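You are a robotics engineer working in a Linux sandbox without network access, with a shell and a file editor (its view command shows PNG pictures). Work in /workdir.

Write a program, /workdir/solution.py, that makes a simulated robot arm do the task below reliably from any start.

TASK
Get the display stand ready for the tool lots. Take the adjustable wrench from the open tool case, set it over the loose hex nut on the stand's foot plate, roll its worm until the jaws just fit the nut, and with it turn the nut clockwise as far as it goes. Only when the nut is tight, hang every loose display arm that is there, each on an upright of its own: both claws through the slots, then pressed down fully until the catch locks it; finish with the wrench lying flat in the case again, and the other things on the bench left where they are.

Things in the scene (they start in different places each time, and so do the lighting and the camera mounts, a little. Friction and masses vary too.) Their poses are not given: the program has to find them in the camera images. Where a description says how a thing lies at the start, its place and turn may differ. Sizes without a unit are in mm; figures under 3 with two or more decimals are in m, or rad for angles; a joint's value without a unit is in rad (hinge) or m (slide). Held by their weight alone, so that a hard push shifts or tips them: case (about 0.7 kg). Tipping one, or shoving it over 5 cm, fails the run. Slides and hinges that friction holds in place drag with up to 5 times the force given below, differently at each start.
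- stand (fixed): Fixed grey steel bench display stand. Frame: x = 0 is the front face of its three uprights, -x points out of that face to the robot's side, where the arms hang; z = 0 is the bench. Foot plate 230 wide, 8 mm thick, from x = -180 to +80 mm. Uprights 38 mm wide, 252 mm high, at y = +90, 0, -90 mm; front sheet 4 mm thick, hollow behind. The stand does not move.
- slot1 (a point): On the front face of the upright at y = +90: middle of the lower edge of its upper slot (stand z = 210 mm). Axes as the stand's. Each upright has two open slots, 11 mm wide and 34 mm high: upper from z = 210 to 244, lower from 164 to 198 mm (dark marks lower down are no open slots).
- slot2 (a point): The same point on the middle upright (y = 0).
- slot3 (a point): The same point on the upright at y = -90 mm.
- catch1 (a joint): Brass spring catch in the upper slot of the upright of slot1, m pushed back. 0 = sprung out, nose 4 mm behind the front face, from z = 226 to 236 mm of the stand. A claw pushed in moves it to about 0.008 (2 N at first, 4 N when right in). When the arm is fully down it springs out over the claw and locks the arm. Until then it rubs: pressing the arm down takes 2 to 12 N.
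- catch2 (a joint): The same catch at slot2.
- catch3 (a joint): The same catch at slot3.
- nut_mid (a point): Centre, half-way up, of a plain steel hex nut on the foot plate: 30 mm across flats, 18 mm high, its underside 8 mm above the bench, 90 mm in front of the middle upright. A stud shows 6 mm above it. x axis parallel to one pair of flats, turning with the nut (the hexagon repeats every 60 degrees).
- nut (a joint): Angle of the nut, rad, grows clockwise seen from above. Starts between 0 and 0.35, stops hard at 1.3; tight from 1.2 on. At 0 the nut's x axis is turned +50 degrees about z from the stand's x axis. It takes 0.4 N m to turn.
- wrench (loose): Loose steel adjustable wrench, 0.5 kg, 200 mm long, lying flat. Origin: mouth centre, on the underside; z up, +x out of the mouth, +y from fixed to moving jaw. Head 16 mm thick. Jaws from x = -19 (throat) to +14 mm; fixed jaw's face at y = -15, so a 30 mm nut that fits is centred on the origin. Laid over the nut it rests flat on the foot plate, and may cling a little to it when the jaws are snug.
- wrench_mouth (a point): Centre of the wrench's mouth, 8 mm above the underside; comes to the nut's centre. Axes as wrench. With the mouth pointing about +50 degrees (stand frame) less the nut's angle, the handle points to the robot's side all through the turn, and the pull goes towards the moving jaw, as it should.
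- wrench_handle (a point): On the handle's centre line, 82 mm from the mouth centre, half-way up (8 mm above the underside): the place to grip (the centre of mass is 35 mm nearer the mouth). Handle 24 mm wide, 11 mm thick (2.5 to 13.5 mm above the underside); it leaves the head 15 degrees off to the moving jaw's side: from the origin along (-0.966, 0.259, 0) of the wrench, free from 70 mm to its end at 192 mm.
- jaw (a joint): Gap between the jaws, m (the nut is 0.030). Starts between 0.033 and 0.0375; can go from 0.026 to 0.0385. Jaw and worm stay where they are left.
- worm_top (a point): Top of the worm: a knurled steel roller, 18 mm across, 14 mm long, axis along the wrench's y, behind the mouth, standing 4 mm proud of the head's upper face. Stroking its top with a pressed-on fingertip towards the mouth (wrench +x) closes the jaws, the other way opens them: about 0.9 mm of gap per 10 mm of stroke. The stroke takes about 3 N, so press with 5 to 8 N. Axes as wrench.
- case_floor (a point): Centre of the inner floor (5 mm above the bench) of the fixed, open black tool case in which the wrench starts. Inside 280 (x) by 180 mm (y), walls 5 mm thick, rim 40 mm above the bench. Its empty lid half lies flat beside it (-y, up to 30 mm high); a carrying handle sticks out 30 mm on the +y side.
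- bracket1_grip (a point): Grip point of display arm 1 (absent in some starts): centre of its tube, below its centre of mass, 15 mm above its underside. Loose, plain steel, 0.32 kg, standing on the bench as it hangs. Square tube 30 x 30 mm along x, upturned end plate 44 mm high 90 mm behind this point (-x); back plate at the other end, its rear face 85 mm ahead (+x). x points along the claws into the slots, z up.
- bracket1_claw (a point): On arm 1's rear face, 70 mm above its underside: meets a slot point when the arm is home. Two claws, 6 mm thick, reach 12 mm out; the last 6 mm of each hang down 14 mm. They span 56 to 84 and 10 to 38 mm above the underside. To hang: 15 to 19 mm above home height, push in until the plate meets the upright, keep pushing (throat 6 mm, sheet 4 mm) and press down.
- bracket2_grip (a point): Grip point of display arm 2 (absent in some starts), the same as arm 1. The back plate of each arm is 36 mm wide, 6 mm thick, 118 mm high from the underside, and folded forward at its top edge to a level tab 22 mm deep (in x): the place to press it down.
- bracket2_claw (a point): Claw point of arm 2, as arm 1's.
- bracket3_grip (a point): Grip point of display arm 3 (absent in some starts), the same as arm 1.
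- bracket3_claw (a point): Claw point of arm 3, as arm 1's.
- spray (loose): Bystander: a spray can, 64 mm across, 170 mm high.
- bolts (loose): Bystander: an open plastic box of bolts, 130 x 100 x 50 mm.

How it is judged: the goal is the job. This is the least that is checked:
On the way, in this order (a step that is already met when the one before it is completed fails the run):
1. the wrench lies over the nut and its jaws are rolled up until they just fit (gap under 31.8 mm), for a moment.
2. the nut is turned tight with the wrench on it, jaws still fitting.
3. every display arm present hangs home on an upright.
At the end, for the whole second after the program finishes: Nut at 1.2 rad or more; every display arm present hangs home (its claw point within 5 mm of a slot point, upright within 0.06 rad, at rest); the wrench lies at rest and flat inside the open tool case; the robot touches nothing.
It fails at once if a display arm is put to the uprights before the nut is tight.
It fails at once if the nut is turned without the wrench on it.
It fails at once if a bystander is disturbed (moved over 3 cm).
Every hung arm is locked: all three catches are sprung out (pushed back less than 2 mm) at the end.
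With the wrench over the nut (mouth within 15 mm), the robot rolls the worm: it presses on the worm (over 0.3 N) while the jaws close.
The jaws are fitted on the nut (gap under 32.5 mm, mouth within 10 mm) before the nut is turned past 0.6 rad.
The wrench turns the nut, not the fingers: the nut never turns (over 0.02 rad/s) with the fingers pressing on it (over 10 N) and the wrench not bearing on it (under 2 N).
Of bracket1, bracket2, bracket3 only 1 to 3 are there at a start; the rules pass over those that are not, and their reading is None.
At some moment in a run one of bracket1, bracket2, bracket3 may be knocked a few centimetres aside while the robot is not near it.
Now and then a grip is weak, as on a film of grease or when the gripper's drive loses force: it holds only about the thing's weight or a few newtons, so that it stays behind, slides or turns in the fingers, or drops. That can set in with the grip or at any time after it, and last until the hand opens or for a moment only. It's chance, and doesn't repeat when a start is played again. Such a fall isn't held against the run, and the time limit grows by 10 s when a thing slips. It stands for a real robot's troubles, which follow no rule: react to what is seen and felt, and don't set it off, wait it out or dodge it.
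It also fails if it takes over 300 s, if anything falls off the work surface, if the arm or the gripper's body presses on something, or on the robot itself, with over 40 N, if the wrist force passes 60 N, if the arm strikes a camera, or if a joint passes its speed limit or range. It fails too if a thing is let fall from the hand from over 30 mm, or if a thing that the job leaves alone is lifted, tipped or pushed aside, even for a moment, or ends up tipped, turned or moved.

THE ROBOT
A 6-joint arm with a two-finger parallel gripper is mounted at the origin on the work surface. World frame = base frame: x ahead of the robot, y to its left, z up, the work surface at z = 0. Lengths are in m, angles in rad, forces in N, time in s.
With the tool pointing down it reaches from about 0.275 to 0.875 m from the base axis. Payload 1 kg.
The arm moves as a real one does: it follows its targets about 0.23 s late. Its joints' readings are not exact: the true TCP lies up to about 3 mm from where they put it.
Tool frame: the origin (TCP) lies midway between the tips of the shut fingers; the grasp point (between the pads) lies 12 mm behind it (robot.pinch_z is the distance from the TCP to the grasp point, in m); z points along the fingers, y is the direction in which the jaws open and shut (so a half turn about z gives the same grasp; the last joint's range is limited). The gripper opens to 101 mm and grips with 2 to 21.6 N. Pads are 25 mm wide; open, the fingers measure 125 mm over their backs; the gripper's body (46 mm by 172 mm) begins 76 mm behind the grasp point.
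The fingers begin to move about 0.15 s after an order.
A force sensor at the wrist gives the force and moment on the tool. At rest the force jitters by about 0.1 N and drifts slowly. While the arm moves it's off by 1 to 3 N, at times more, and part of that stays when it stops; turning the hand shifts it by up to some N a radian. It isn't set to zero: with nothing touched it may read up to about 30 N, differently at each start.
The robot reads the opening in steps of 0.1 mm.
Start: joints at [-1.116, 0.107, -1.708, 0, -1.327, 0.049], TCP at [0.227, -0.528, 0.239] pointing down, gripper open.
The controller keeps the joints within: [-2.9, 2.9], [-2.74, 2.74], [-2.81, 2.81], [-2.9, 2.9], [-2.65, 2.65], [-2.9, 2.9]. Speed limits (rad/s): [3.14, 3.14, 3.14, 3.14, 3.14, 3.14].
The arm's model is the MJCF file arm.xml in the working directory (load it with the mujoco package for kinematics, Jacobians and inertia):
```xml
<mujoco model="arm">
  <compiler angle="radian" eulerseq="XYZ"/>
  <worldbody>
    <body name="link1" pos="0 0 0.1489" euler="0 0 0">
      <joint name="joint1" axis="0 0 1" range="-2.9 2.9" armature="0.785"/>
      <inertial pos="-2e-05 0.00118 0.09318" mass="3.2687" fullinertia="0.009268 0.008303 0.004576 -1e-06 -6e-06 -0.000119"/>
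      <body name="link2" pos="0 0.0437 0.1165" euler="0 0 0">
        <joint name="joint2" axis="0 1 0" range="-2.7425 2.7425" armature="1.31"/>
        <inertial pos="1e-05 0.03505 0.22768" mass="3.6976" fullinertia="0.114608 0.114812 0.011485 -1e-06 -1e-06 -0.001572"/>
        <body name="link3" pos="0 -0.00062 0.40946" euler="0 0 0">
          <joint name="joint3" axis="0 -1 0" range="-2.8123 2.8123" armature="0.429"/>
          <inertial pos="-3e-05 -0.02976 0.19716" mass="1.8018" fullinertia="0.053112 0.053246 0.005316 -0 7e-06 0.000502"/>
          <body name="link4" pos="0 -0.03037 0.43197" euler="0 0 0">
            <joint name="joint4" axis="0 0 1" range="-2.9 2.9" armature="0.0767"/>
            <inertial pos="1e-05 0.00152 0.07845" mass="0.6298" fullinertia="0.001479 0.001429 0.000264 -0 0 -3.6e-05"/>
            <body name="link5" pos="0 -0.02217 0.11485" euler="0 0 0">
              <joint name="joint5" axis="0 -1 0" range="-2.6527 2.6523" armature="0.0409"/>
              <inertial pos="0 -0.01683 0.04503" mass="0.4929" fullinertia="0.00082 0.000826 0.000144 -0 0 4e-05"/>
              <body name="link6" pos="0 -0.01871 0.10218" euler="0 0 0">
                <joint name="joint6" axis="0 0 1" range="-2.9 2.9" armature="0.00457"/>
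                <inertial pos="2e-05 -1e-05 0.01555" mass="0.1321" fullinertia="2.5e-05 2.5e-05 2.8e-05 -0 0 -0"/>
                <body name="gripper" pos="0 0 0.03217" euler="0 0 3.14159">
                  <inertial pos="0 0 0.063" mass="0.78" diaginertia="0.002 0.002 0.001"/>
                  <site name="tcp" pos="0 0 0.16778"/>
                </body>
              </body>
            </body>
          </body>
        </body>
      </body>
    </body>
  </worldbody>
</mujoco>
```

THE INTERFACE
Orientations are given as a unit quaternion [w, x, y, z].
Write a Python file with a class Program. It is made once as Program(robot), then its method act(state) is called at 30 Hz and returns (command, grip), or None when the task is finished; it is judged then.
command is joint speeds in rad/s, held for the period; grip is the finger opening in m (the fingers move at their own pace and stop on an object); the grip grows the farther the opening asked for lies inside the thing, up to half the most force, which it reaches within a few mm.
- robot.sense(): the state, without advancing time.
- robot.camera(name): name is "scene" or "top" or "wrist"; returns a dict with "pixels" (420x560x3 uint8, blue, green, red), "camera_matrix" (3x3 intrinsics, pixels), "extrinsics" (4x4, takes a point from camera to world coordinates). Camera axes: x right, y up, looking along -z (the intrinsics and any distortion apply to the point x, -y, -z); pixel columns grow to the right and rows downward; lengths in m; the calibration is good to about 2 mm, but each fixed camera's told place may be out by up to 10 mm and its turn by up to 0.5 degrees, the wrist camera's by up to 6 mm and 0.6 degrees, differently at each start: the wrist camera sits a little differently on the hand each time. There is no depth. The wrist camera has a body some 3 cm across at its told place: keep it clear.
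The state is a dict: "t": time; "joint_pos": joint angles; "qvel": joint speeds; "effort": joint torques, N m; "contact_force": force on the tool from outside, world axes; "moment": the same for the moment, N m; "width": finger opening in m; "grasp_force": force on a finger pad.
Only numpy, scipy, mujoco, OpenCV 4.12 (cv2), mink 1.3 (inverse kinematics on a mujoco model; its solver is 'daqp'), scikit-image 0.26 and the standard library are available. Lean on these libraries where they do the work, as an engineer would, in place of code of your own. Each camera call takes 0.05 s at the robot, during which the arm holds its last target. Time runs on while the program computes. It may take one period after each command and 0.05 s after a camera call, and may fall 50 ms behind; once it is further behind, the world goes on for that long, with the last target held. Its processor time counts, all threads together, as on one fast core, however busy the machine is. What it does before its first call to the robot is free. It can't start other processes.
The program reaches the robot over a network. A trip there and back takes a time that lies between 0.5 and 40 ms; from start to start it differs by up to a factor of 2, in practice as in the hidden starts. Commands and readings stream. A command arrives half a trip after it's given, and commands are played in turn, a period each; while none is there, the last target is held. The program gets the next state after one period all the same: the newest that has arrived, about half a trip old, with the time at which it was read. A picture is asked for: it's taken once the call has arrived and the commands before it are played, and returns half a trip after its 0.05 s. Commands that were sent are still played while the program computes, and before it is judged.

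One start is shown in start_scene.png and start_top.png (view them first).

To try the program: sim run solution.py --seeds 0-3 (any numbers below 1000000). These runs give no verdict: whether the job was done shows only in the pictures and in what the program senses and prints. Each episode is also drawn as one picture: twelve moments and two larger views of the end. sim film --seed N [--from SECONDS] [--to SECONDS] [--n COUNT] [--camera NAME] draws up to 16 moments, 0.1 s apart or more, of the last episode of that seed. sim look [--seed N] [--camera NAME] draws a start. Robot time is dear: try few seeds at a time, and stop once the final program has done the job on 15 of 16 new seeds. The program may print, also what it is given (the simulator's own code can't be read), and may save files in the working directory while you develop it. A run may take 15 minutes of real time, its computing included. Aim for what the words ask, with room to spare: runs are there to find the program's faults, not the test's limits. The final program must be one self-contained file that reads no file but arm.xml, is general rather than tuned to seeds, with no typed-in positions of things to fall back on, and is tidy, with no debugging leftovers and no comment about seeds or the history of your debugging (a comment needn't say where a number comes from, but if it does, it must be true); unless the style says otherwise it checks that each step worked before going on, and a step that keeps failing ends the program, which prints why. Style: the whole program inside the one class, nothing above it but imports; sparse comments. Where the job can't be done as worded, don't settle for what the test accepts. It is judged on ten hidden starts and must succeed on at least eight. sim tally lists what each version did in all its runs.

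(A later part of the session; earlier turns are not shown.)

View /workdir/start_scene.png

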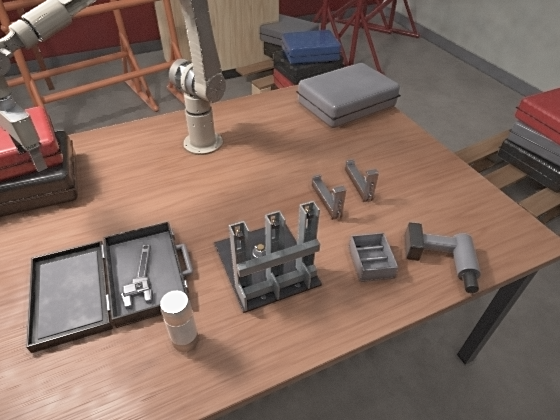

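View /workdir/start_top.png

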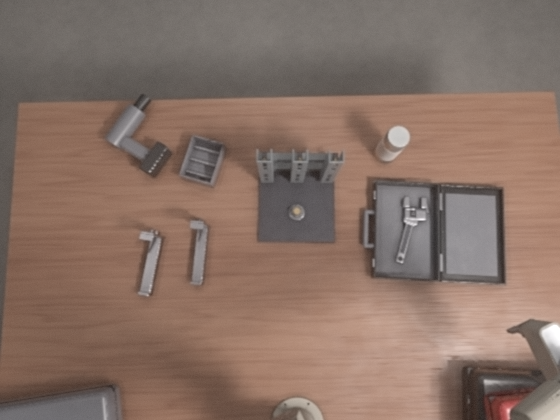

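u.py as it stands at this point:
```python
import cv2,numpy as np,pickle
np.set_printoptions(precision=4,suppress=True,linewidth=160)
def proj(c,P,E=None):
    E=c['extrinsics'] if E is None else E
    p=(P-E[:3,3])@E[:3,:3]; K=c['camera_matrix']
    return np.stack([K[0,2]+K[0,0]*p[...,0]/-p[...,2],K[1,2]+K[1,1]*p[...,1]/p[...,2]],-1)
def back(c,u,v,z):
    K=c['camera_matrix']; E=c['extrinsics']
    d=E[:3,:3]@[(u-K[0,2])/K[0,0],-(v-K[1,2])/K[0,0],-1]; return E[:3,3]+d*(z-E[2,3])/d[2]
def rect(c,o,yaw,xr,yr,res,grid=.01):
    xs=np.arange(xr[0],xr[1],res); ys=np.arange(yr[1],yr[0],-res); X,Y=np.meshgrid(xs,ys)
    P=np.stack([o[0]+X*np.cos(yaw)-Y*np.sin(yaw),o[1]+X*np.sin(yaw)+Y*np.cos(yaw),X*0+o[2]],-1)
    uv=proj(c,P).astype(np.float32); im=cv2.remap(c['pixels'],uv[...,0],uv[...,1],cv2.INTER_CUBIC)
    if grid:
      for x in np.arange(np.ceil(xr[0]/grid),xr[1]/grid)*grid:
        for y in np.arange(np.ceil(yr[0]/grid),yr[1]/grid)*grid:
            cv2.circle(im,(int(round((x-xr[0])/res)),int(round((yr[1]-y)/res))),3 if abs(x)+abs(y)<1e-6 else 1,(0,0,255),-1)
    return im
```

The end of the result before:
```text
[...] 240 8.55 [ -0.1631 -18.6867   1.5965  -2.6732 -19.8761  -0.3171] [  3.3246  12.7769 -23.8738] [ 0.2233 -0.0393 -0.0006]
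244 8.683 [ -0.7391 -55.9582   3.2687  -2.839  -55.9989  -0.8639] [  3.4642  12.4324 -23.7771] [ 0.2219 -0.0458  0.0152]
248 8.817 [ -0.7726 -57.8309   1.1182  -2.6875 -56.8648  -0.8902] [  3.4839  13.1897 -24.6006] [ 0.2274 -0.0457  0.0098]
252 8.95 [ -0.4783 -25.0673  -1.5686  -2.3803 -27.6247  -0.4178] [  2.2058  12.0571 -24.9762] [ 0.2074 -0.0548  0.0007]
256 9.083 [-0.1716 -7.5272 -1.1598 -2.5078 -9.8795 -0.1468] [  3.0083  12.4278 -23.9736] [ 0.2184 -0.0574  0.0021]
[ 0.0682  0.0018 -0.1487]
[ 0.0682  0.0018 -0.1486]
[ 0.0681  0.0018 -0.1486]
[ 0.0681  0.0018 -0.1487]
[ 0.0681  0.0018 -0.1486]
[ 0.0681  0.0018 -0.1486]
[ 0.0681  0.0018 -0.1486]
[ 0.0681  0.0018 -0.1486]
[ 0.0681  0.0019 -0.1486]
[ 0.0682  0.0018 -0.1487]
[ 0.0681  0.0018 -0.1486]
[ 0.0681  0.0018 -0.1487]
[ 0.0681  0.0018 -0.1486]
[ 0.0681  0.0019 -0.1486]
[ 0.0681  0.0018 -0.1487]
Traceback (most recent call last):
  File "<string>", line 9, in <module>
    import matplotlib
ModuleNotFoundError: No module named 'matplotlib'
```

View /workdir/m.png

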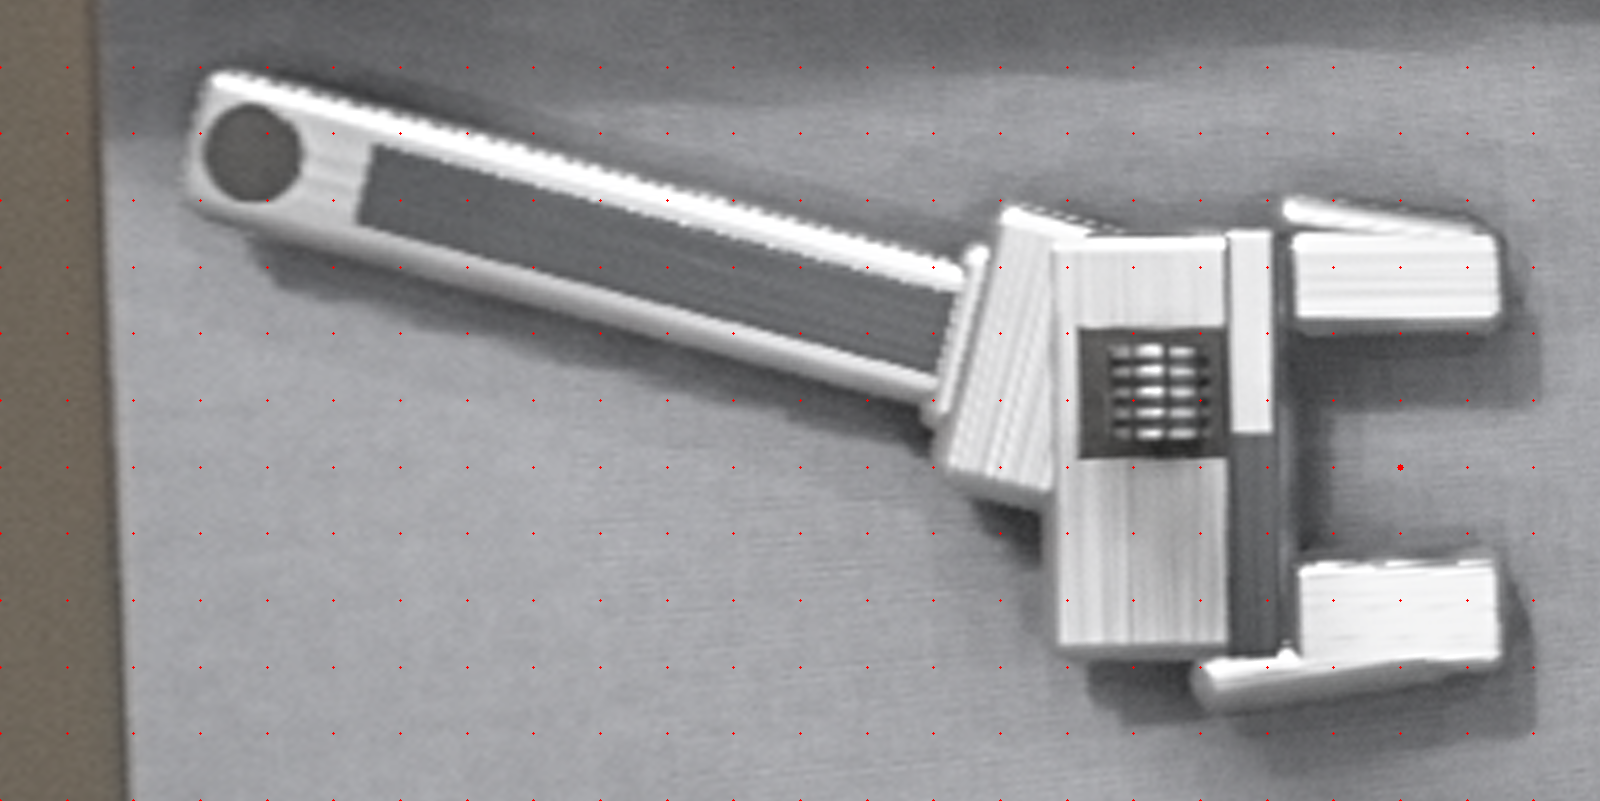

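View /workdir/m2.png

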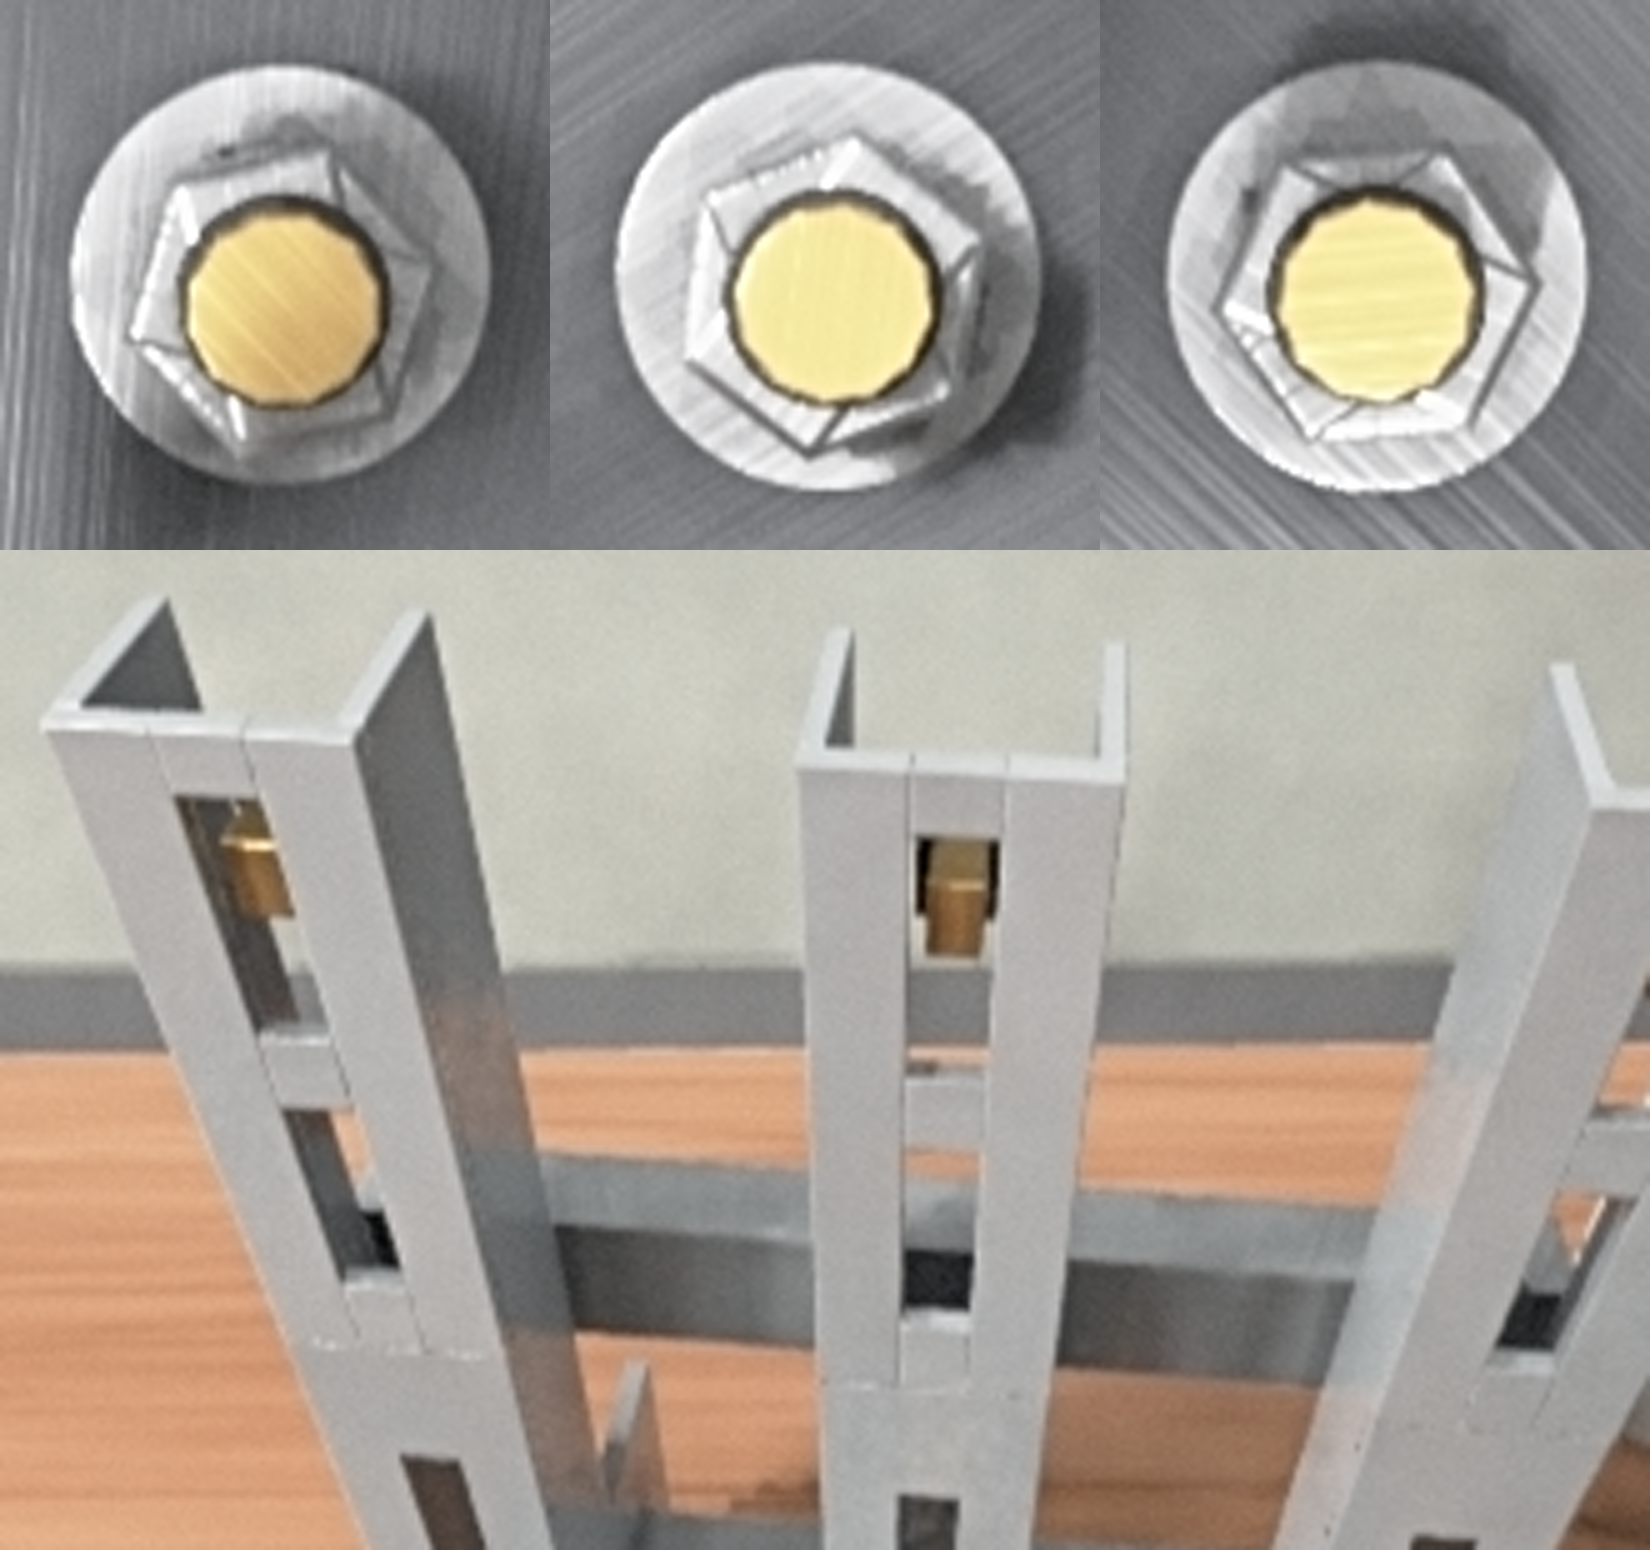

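```bash
cd /workdir; cat > f.py <<'E'
from u import *
from scipy.spatial.transform import Rotation as Rot
def se3(v):
    T=np.eye(4); T[:3,:3]=cv2.Rodrigues(np.asarray(v[3:6],float))[0]; T[:3,3]=v[:3]; return T
def pose(x,y,z,yaw): return se3([x,y,z,0,0,yaw])
def line(a,b,pol=0,step=12):
    a,b=np.array(a,float),np.array(b,float); n=max(1,round(np.linalg.norm(b-a)/step)); t=np.linspace(0,1,n+1)[:,None]; p=(a+(b-a)*t)/1000
    return [np.r_[p[i],p[i+1],pol] for i in range(n)]
def ring(c,r,pol,n=16):
    a=np.arange(n)*2*np.pi/n; h=.5*np.pi/n
    return [np.r_[(np.array(c)+[r*np.cos(t-h),r*np.sin(t-h),0])/1000,(np.array(c)+[r*np.cos(t+h),r*np.sin(t+h),0])/1000,pol] for t in a]
def pix(K,M,P):
    p=P@M[:3,:3].T+M[:3,3]; z=np.maximum(-p[...,2],.005)
    return np.stack([K[0,2]+K[0,0]*p[...,0]/z,K[1,2]-K[1,1]*p[...,1]/z],-1)
def match(c,M,E,R):
    K=c['camera_matrix']; a=pix(K,M,E[:,:3]); b=pix(K,M,E[:,3:6]); m=(a+b)/2; t=b-a; L=np.linalg.norm(t,axis=1)+1e-9; n=np.c_[t[:,1],-t[:,0]]/L[:,None]
    s=np.arange(-R-1,R+1.01,.5)
    g=m[:,None,None]+n[:,None,None]*s[None,None,:,None]+t[:,None,None]*np.linspace(-.4,.4,7)[None,:,None,None]
    g=g.reshape(-1,len(s),2).astype(np.float32)
    pr=cv2.remap(c['pixels'].astype(np.float32),g[...,0],g[...,1],cv2.INTER_LINEAR).reshape(len(E),7,len(s),3).mean(1)
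    d=pr[:,2:]-pr[:,:-2]; s=s[1:-1]
    G=np.where(E[:,6:7]==0,np.linalg.norm(d,axis=2)/1.7,d.mean(2)*E[:,6:7])
    pk=(G[:,1:-1]>=G[:,:-2])&(G[:,1:-1]>G[:,2:])
    sc=pk*np.maximum(G[:,1:-1],0)*np.exp(-.5*(s[1:-1]/(.7*R))**2); k=sc.argmax(1)+1; i=np.arange(len(E))
    off=s[k]+.25*(G[i,k-1]-G[i,k+1])/np.minimum(G[i,k-1]-2*G[i,k]+G[i,k+1],-1e-6)
    ok=(m[:,0]>4)&(m[:,0]<555)&(m[:,1]>4)&(m[:,1]<388)&(L>2)&(sc.max(1)>3)
    return m+n*off[:,None],n,ok*np.minimum(G[i,k]/15,1)
def fit(views,model,x,sig,radii=(14,10,6,4,3,2.5,2.5)):
    x=np.array(x,float); x0=x.copy(); sig=np.array(sig)
    for R in radii:
        ms=[match(c,M,E,R) for c,(M,E) in zip(views,model(x))]
        w0=np.concatenate([m[2] for m in ms])
        f=lambda x:np.concatenate([((pix(c['camera_matrix'],M,(E[:,:3]+E[:,3:6])/2)-m[0])*m[1]).sum(1) for c,(M,E),m in zip(views,model(x),ms)])
        r=f(x); J=np.array([(f(x+d)-r)/1e-3 for d in np.diag(sig*1e-3)]).T; dx=np.zeros(len(x))
        for _ in range(5):
            e=r+J@dx; w=w0/(1+(e/(R/5))**2)
            H=J.T@(J*w[:,None])+np.eye(len(x)); dx=-np.linalg.solve(H,J.T@(w*r)+(x-x0)/sig)
        x+=dx*sig
    return x,e,w0,ms,np.sqrt(np.diag(np.linalg.inv(H)))*sig
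def draw(c,M,E,m=None,z=2):
    im=cv2.resize(c['pixels'],None,fx=z,fy=z,interpolation=cv2.INTER_CUBIC); K=c['camera_matrix']
    P=lambda p:tuple(int(v) for v in np.clip((p+.5)*z*16-8,-1e6,1e6))
    for a,b in zip(pix(K,M,E[:,:3]),pix(K,M,E[:,3:6])): cv2.line(im,P(a),P(b),(0,255,0),1,cv2.LINE_AA,4)
    if m is not None:
        for p,w in zip(m[0],m[2]):
            if w>0: cv2.circle(im,P(p),24,(0,0,255),-1,cv2.LINE_AA,4)
    return im
def stand(cam,rw=25):
    E=line((-180,-115,8*(cam[0]>-.18)),(-180,115,8*(cam[0]>-.18)))
    for s in(-1,1):
        z=8*(cam[1]*s<.115); E+=line((-180,115*s,z),(-15,115*s,z))
    for y in(-90,0,90):
        for s in(-1,1): E+=line((0,y+19*s,10),(0,y+19*s,250),0,20)
        E+=line((0,y-17,8),(0,y+17,8),0,17)
        for z in(210,164):
            for s in(-1,1): E+=line((0,y+5.5*s,z),(0,y+5.5*s,z+34),0,17)
            E+=line((0,y-5,z+34),(0,y+5,z+34))
    E+=ring((-90,0,8.3),rw,0)
    return np.array(E)
E
cat > t1.py <<'E'
from f import *
s,l=pickle.load(open('d/e0.pkl','rb'))
V=s[5:14]; X0=np.linalg.inv(V[0]['T'])@V[0]['extrinsics']
a=back(s[5],165,199,.008); b=back(s[5],379,220,.008); n=back(s[5],282,123,.008); yaw=np.arctan2(*(a-b)[1::-1])-np.pi/2; print(yaw,n,np.linalg.norm(a-b))
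S0=pose(*n[:2],0,yaw)@pose(.09,0,0,0)
def model(x):
    S=S0@se3(x[:6]); X=X0@se3(x[6:12]); out=[]
    for c in V:
        M=np.linalg.inv(c['T']@X)@S; M[:2]*=1+x[13]; M[0]+=x[14]*M[2]; M[1]+=x[15]*M[2]
        out.append((M,stand((np.linalg.inv(S0)@c['extrinsics'])[:3,3],x[12])))
    return out
for fs in(1e-6,.01):
  x,e,w,ms,sd=fit(V,model,[0]*12+[25,0,0,0],[.01,.01,.003,.005,.005,.05]+[.004]*3+[.007]*3+[1,fs,fs,fs])
  print(x*1000,sd*1000,np.median(abs(e[w>0])),sep='\n')
print(X0@se3(x[6:12]))
im=[draw(c,M,E,m,1) for c,(M,E),m in zip(V,model(x),ms)]
cv2.imwrite('m.png',np.vstack([np.hstack(im[i:i+3]) for i in (0,3,6)]))
for c,(M,E) in zip(V,model(x)):
    y,e,w,_,sd=fit([c],lambda y:[(M@se3(y),E)],np.zeros(6),[.003]*3+[1e-6]*3,(4,3,2.5)); print(y[:3]*1000,sd[:3]*1000,np.median(abs(e[w>0])))
pickle.dump((S0@se3(x[:6]),X0@se3(x[6:12])),open('d/cal0.pkl','wb'))
E
python t1.py
```

View /workdir/m.png

```text
-0.1026407849217621 [ 0.5747 -0.0703  0.008 ] 0.22872594635092733
[    2.8061    -0.8589    -1.896     -0.7041     1.7072    -9.4614    -2.9318     1.614     -1.2503     5.1213    -8.5776    -8.5506 24284.2829    -0.
     0.         0.    ]
[ 0.1102  0.1279  0.2505  0.5268  0.564   1.0426  0.2167  0.1946  0.2112  0.6548  0.6964  0.9291 67.9759  0.001   0.001   0.001 ]
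0.26342404774433303
[    2.9785    -0.9202    -1.7503    -0.7081     1.722    -10.1991    -2.9076     1.5287    -1.0872    -0.1325    -5.585     -8.5412 24283.545     -0.7114
     3.3482     6.4677]
[ 0.1108  0.1282  0.2709  0.5526  0.5611  1.0666  0.2148  0.2147  0.5727  1.6446  1.3887  0.9428 66.8582  2.052   1.4203  1.8887]
0.22442141764129608
[[-0.0086  0.9674  0.253   0.0694]
 [ 0.9999  0.0101 -0.0048 -0.0011]
 [-0.0072  0.253  -0.9674 -0.1472]
 [ 0.      0.      0.      1.    ]]
[-0.0821  0.2811 -1.1236] [0.2024 0.1751 0.6081] 0.3491662918601486
[ 0.0332  0.0325 -0.202 ] [0.1656 0.1463 0.3249] 0.2637962671626222
[-0.1538  0.0134 -0.0395] [0.1549 0.1187 0.2123] 0.23542233670711432
[ 0.0806 -0.0152  0.0016] [0.1407 0.1127 0.2338] 0.2258905748628828
[0.0518 0.0099 0.0223] [0.1415 0.1076 0.2171] 0.23451793357417272
[-0.0438 -0.015  -0.0455] [0.1546 0.1144 0.2025] 0.23125857995094856
[-0.3344 -0.1172  1.1015] [0.1952 0.1075 0.4877] 0.27487204832146556
[-0.0973  0.0244  1.055 ] [0.211  0.0923 0.3243] 0.20569623189296216
[ 0.0274  0.0272 -0.2302] [0.0982 0.1324 0.7228] 0.1648510953005757
```

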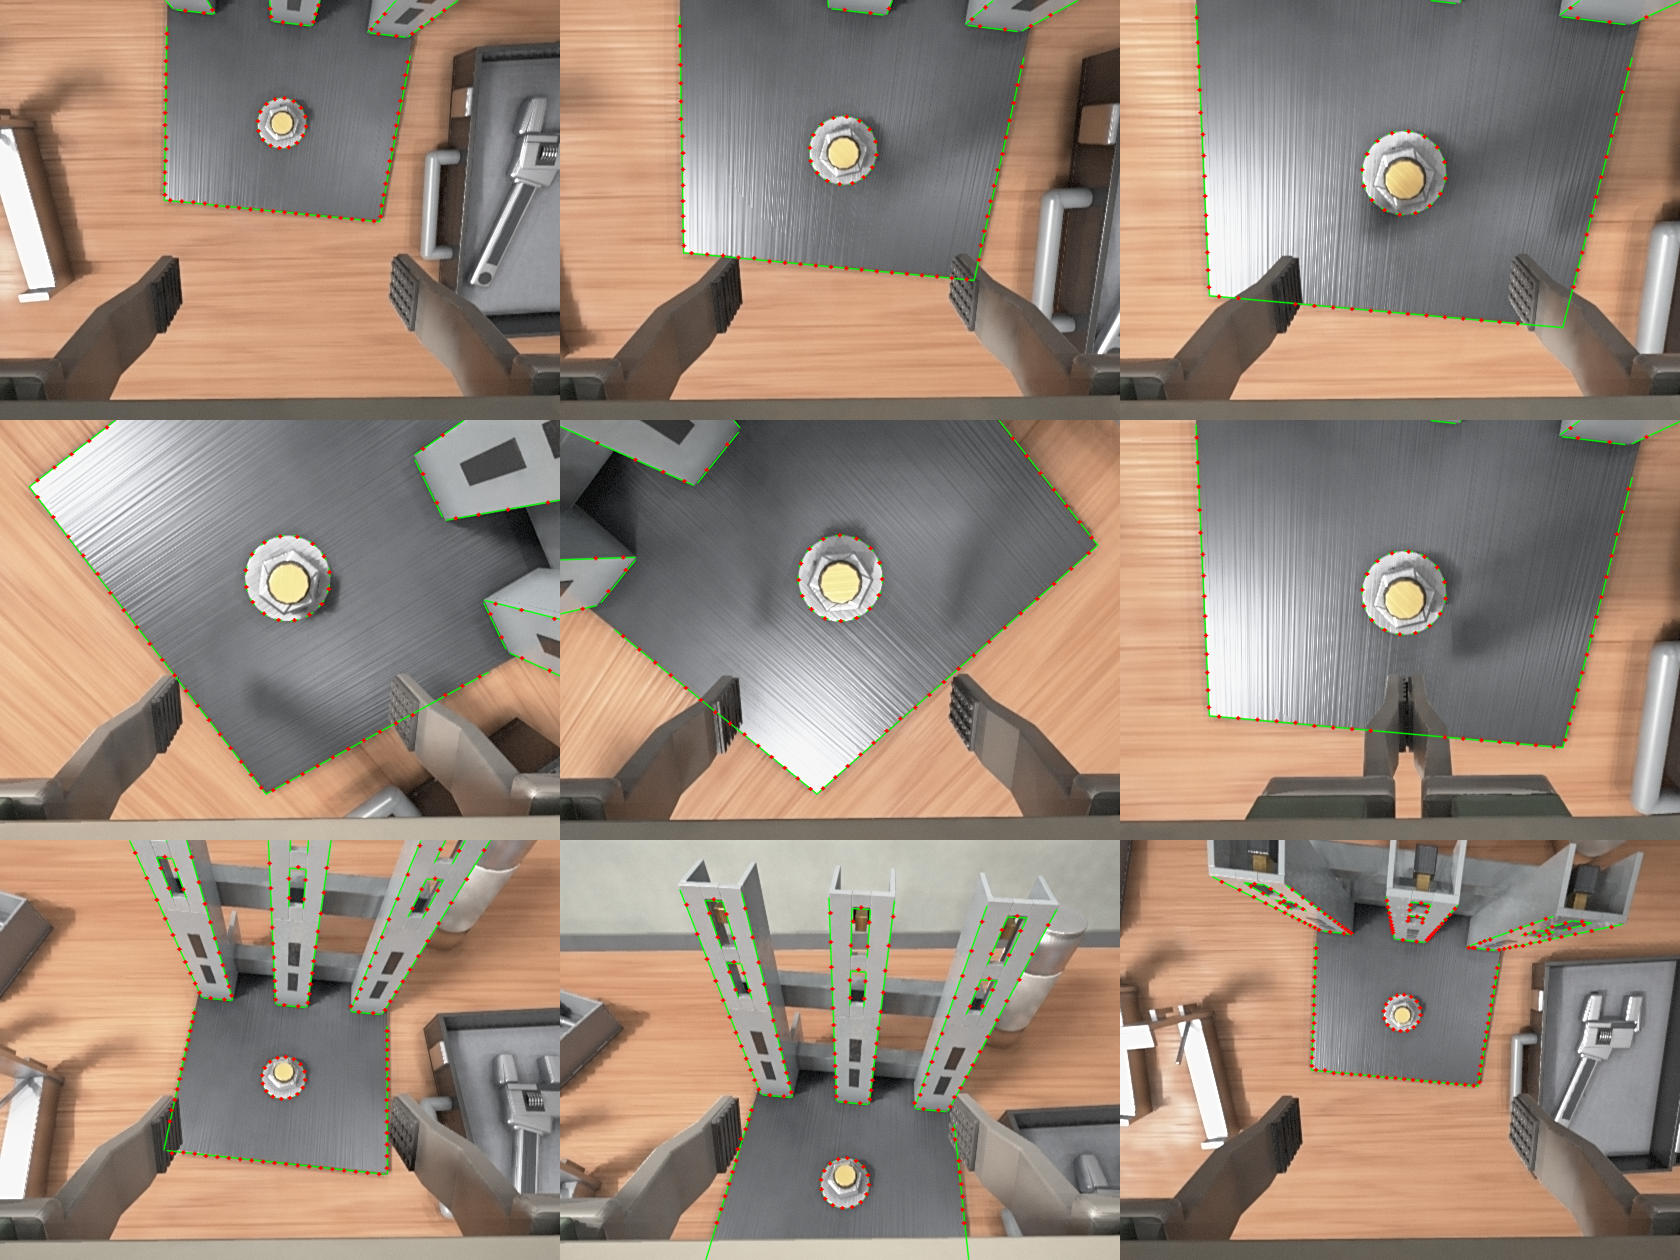

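```bash
cd /workdir; cat > t2.py <<'E'
from f import *
s,l=pickle.load(open('d/e0.pkl','rb')); S,X=pickle.load(open('d/cal0.pkl','rb'))
for c in s[2:]: c['extrinsics']=c['T']@X
def rectm(x0,x1,y0,y1,z,pol=0,step=12):
    p=[(x0,y0,z),(x1,y0,z),(x1,y1,z),(x0,y1,z)]
    return sum([line(p[i],p[(i+1)%4],pol,step) for i in range(4)],[])
c=s[4]; z0=.0035;a=back(c,328,141,z0+.016); b=back(c,270,139,z0+.016)
y=(b-a)/np.linalg.norm(b-a); o=a+y*.015; yaw=np.arctan2(y[1],y[0])-np.pi/2
W0=pose(o[0],o[1],z0,yaw)
H=pose(0,0,0,np.radians(-15))
def hl(a,b,pol,n): 
    a=H[:3,:3]@a; b=H[:3,:3]@b; return line(a,b,pol,np.linalg.norm(a-b)/n)
def ln(a,b,pol,n): return line(a,b,pol,np.linalg.norm(np.subtract(a,b))/n)
names='hw hend cx cr wx0 wx1 wy0 wy1 rx1 rack gap tip hy0 hy1'.split()
p0=[6,-161,-179,7.3,-48,-26,1.5,21,-19.5,5,36,14,-28,35]
def wr(p):
    hw,hend,cx,cr,wx0,wx1,wy0,wy1,rx1,rack,gap,tip,hy0,hy1=p
    E=hl((-75,hw,13.7),(hend+2,hw,13.7),0,7)+hl((-75,-hw,13.7),(hend+2,-hw,13.7),0,7)+hl((hend,-5,13.7),(hend,5,13.7),0,2)+ring(H[:3,:3]@[cx,0,13.7],cr,0,8)
    E+=ln((wx0,3,16),(wx0,19,16),0,3)+ln((wx1,-26,16),(wx1,0,16),0,4)+ln((-46,wy0,16),(-28,wy0,16),0,3)+ln((-46,wy1,16),(-28,wy1,16),0,3)
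    E+=ln((-25,rack,16),(-21,rack,16),0,1)+ln((rx1,8,16),(rx1,30,16),0,3)
    E+=ln((-14,-15,16),(12,-15,16),0,4)+ln((-14,gap-15,16),(12,gap-15,16),0,4)+ln((tip,-27,16),(tip,-17,16),0,2)+ln((tip,23,16),(tip,33,16),0,2)
    E+=ln((-50,hy0,16),(-30,hy0,16),0,3)+ln((-45,hy1,16),(-30,hy1,16),0,3)
    return np.array(E)
V=[s[3],s[4]]
model=lambda x:[(np.linalg.inv(c['extrinsics'])@W0@se3(x[:6]),wr(x[6:])) for c in V]
x,e,w,ms,sd=fit(V,model,[0]*6+p0,[.003,.003,.002,.003,.003,.05]+[2]*11+[.01,2,2],(5,4,3,2.5,2.5))
print(x[:6]*1000,dict(zip(names,x[6:].round(2))),np.median(abs(e)))
W=W0@se3(x[:6])
im=rect(c,(W@[0,0,.016,1])[:3],np.arctan2(W[1,0],W[0,0]),(-.21,.03),(-.05,.07),.00015)
M,E=model(x)[1]
for e in E: cv2.line(im,*[(int((p[0]+.21)/.00015),int((.07-p[1])/.00015)) for p in (e[:3],e[3:6])],(0,255,0),1)
cv2.imwrite('m.png',im)
cv2.imwrite('m2.png',np.vstack([cv2.resize(s[i]['pixels'][:330,20:],None,fx=3,fy=3,interpolation=cv2.INTER_CUBIC) for i in (15,16)]))
E
python t2.py
```

View /workdir/m.png

View /workdir/m2.png

```text
[0.3948 1.1242 0.8717 0.112  0.4604 0.9362] {'hw': np.float64(6.24), 'hend': np.float64(-162.26), 'cx': np.float64(-179.59), 'cr': np.float64(7.49), 'wx0': np.float64(-48.62), 'wx1': np.float64(-26.41), 'wy0': np.float64(0.44), 'wy1': np.float64(20.08), 'rx1': np.float64(-19.66), 'rack': np.float64(4.43), 'gap': np.float64(36.35), 'tip': np.float64(14.0), 'hy0': np.float64(-27.42), 'hy1': np.float64(33.54)} 0.22517604492989518
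```

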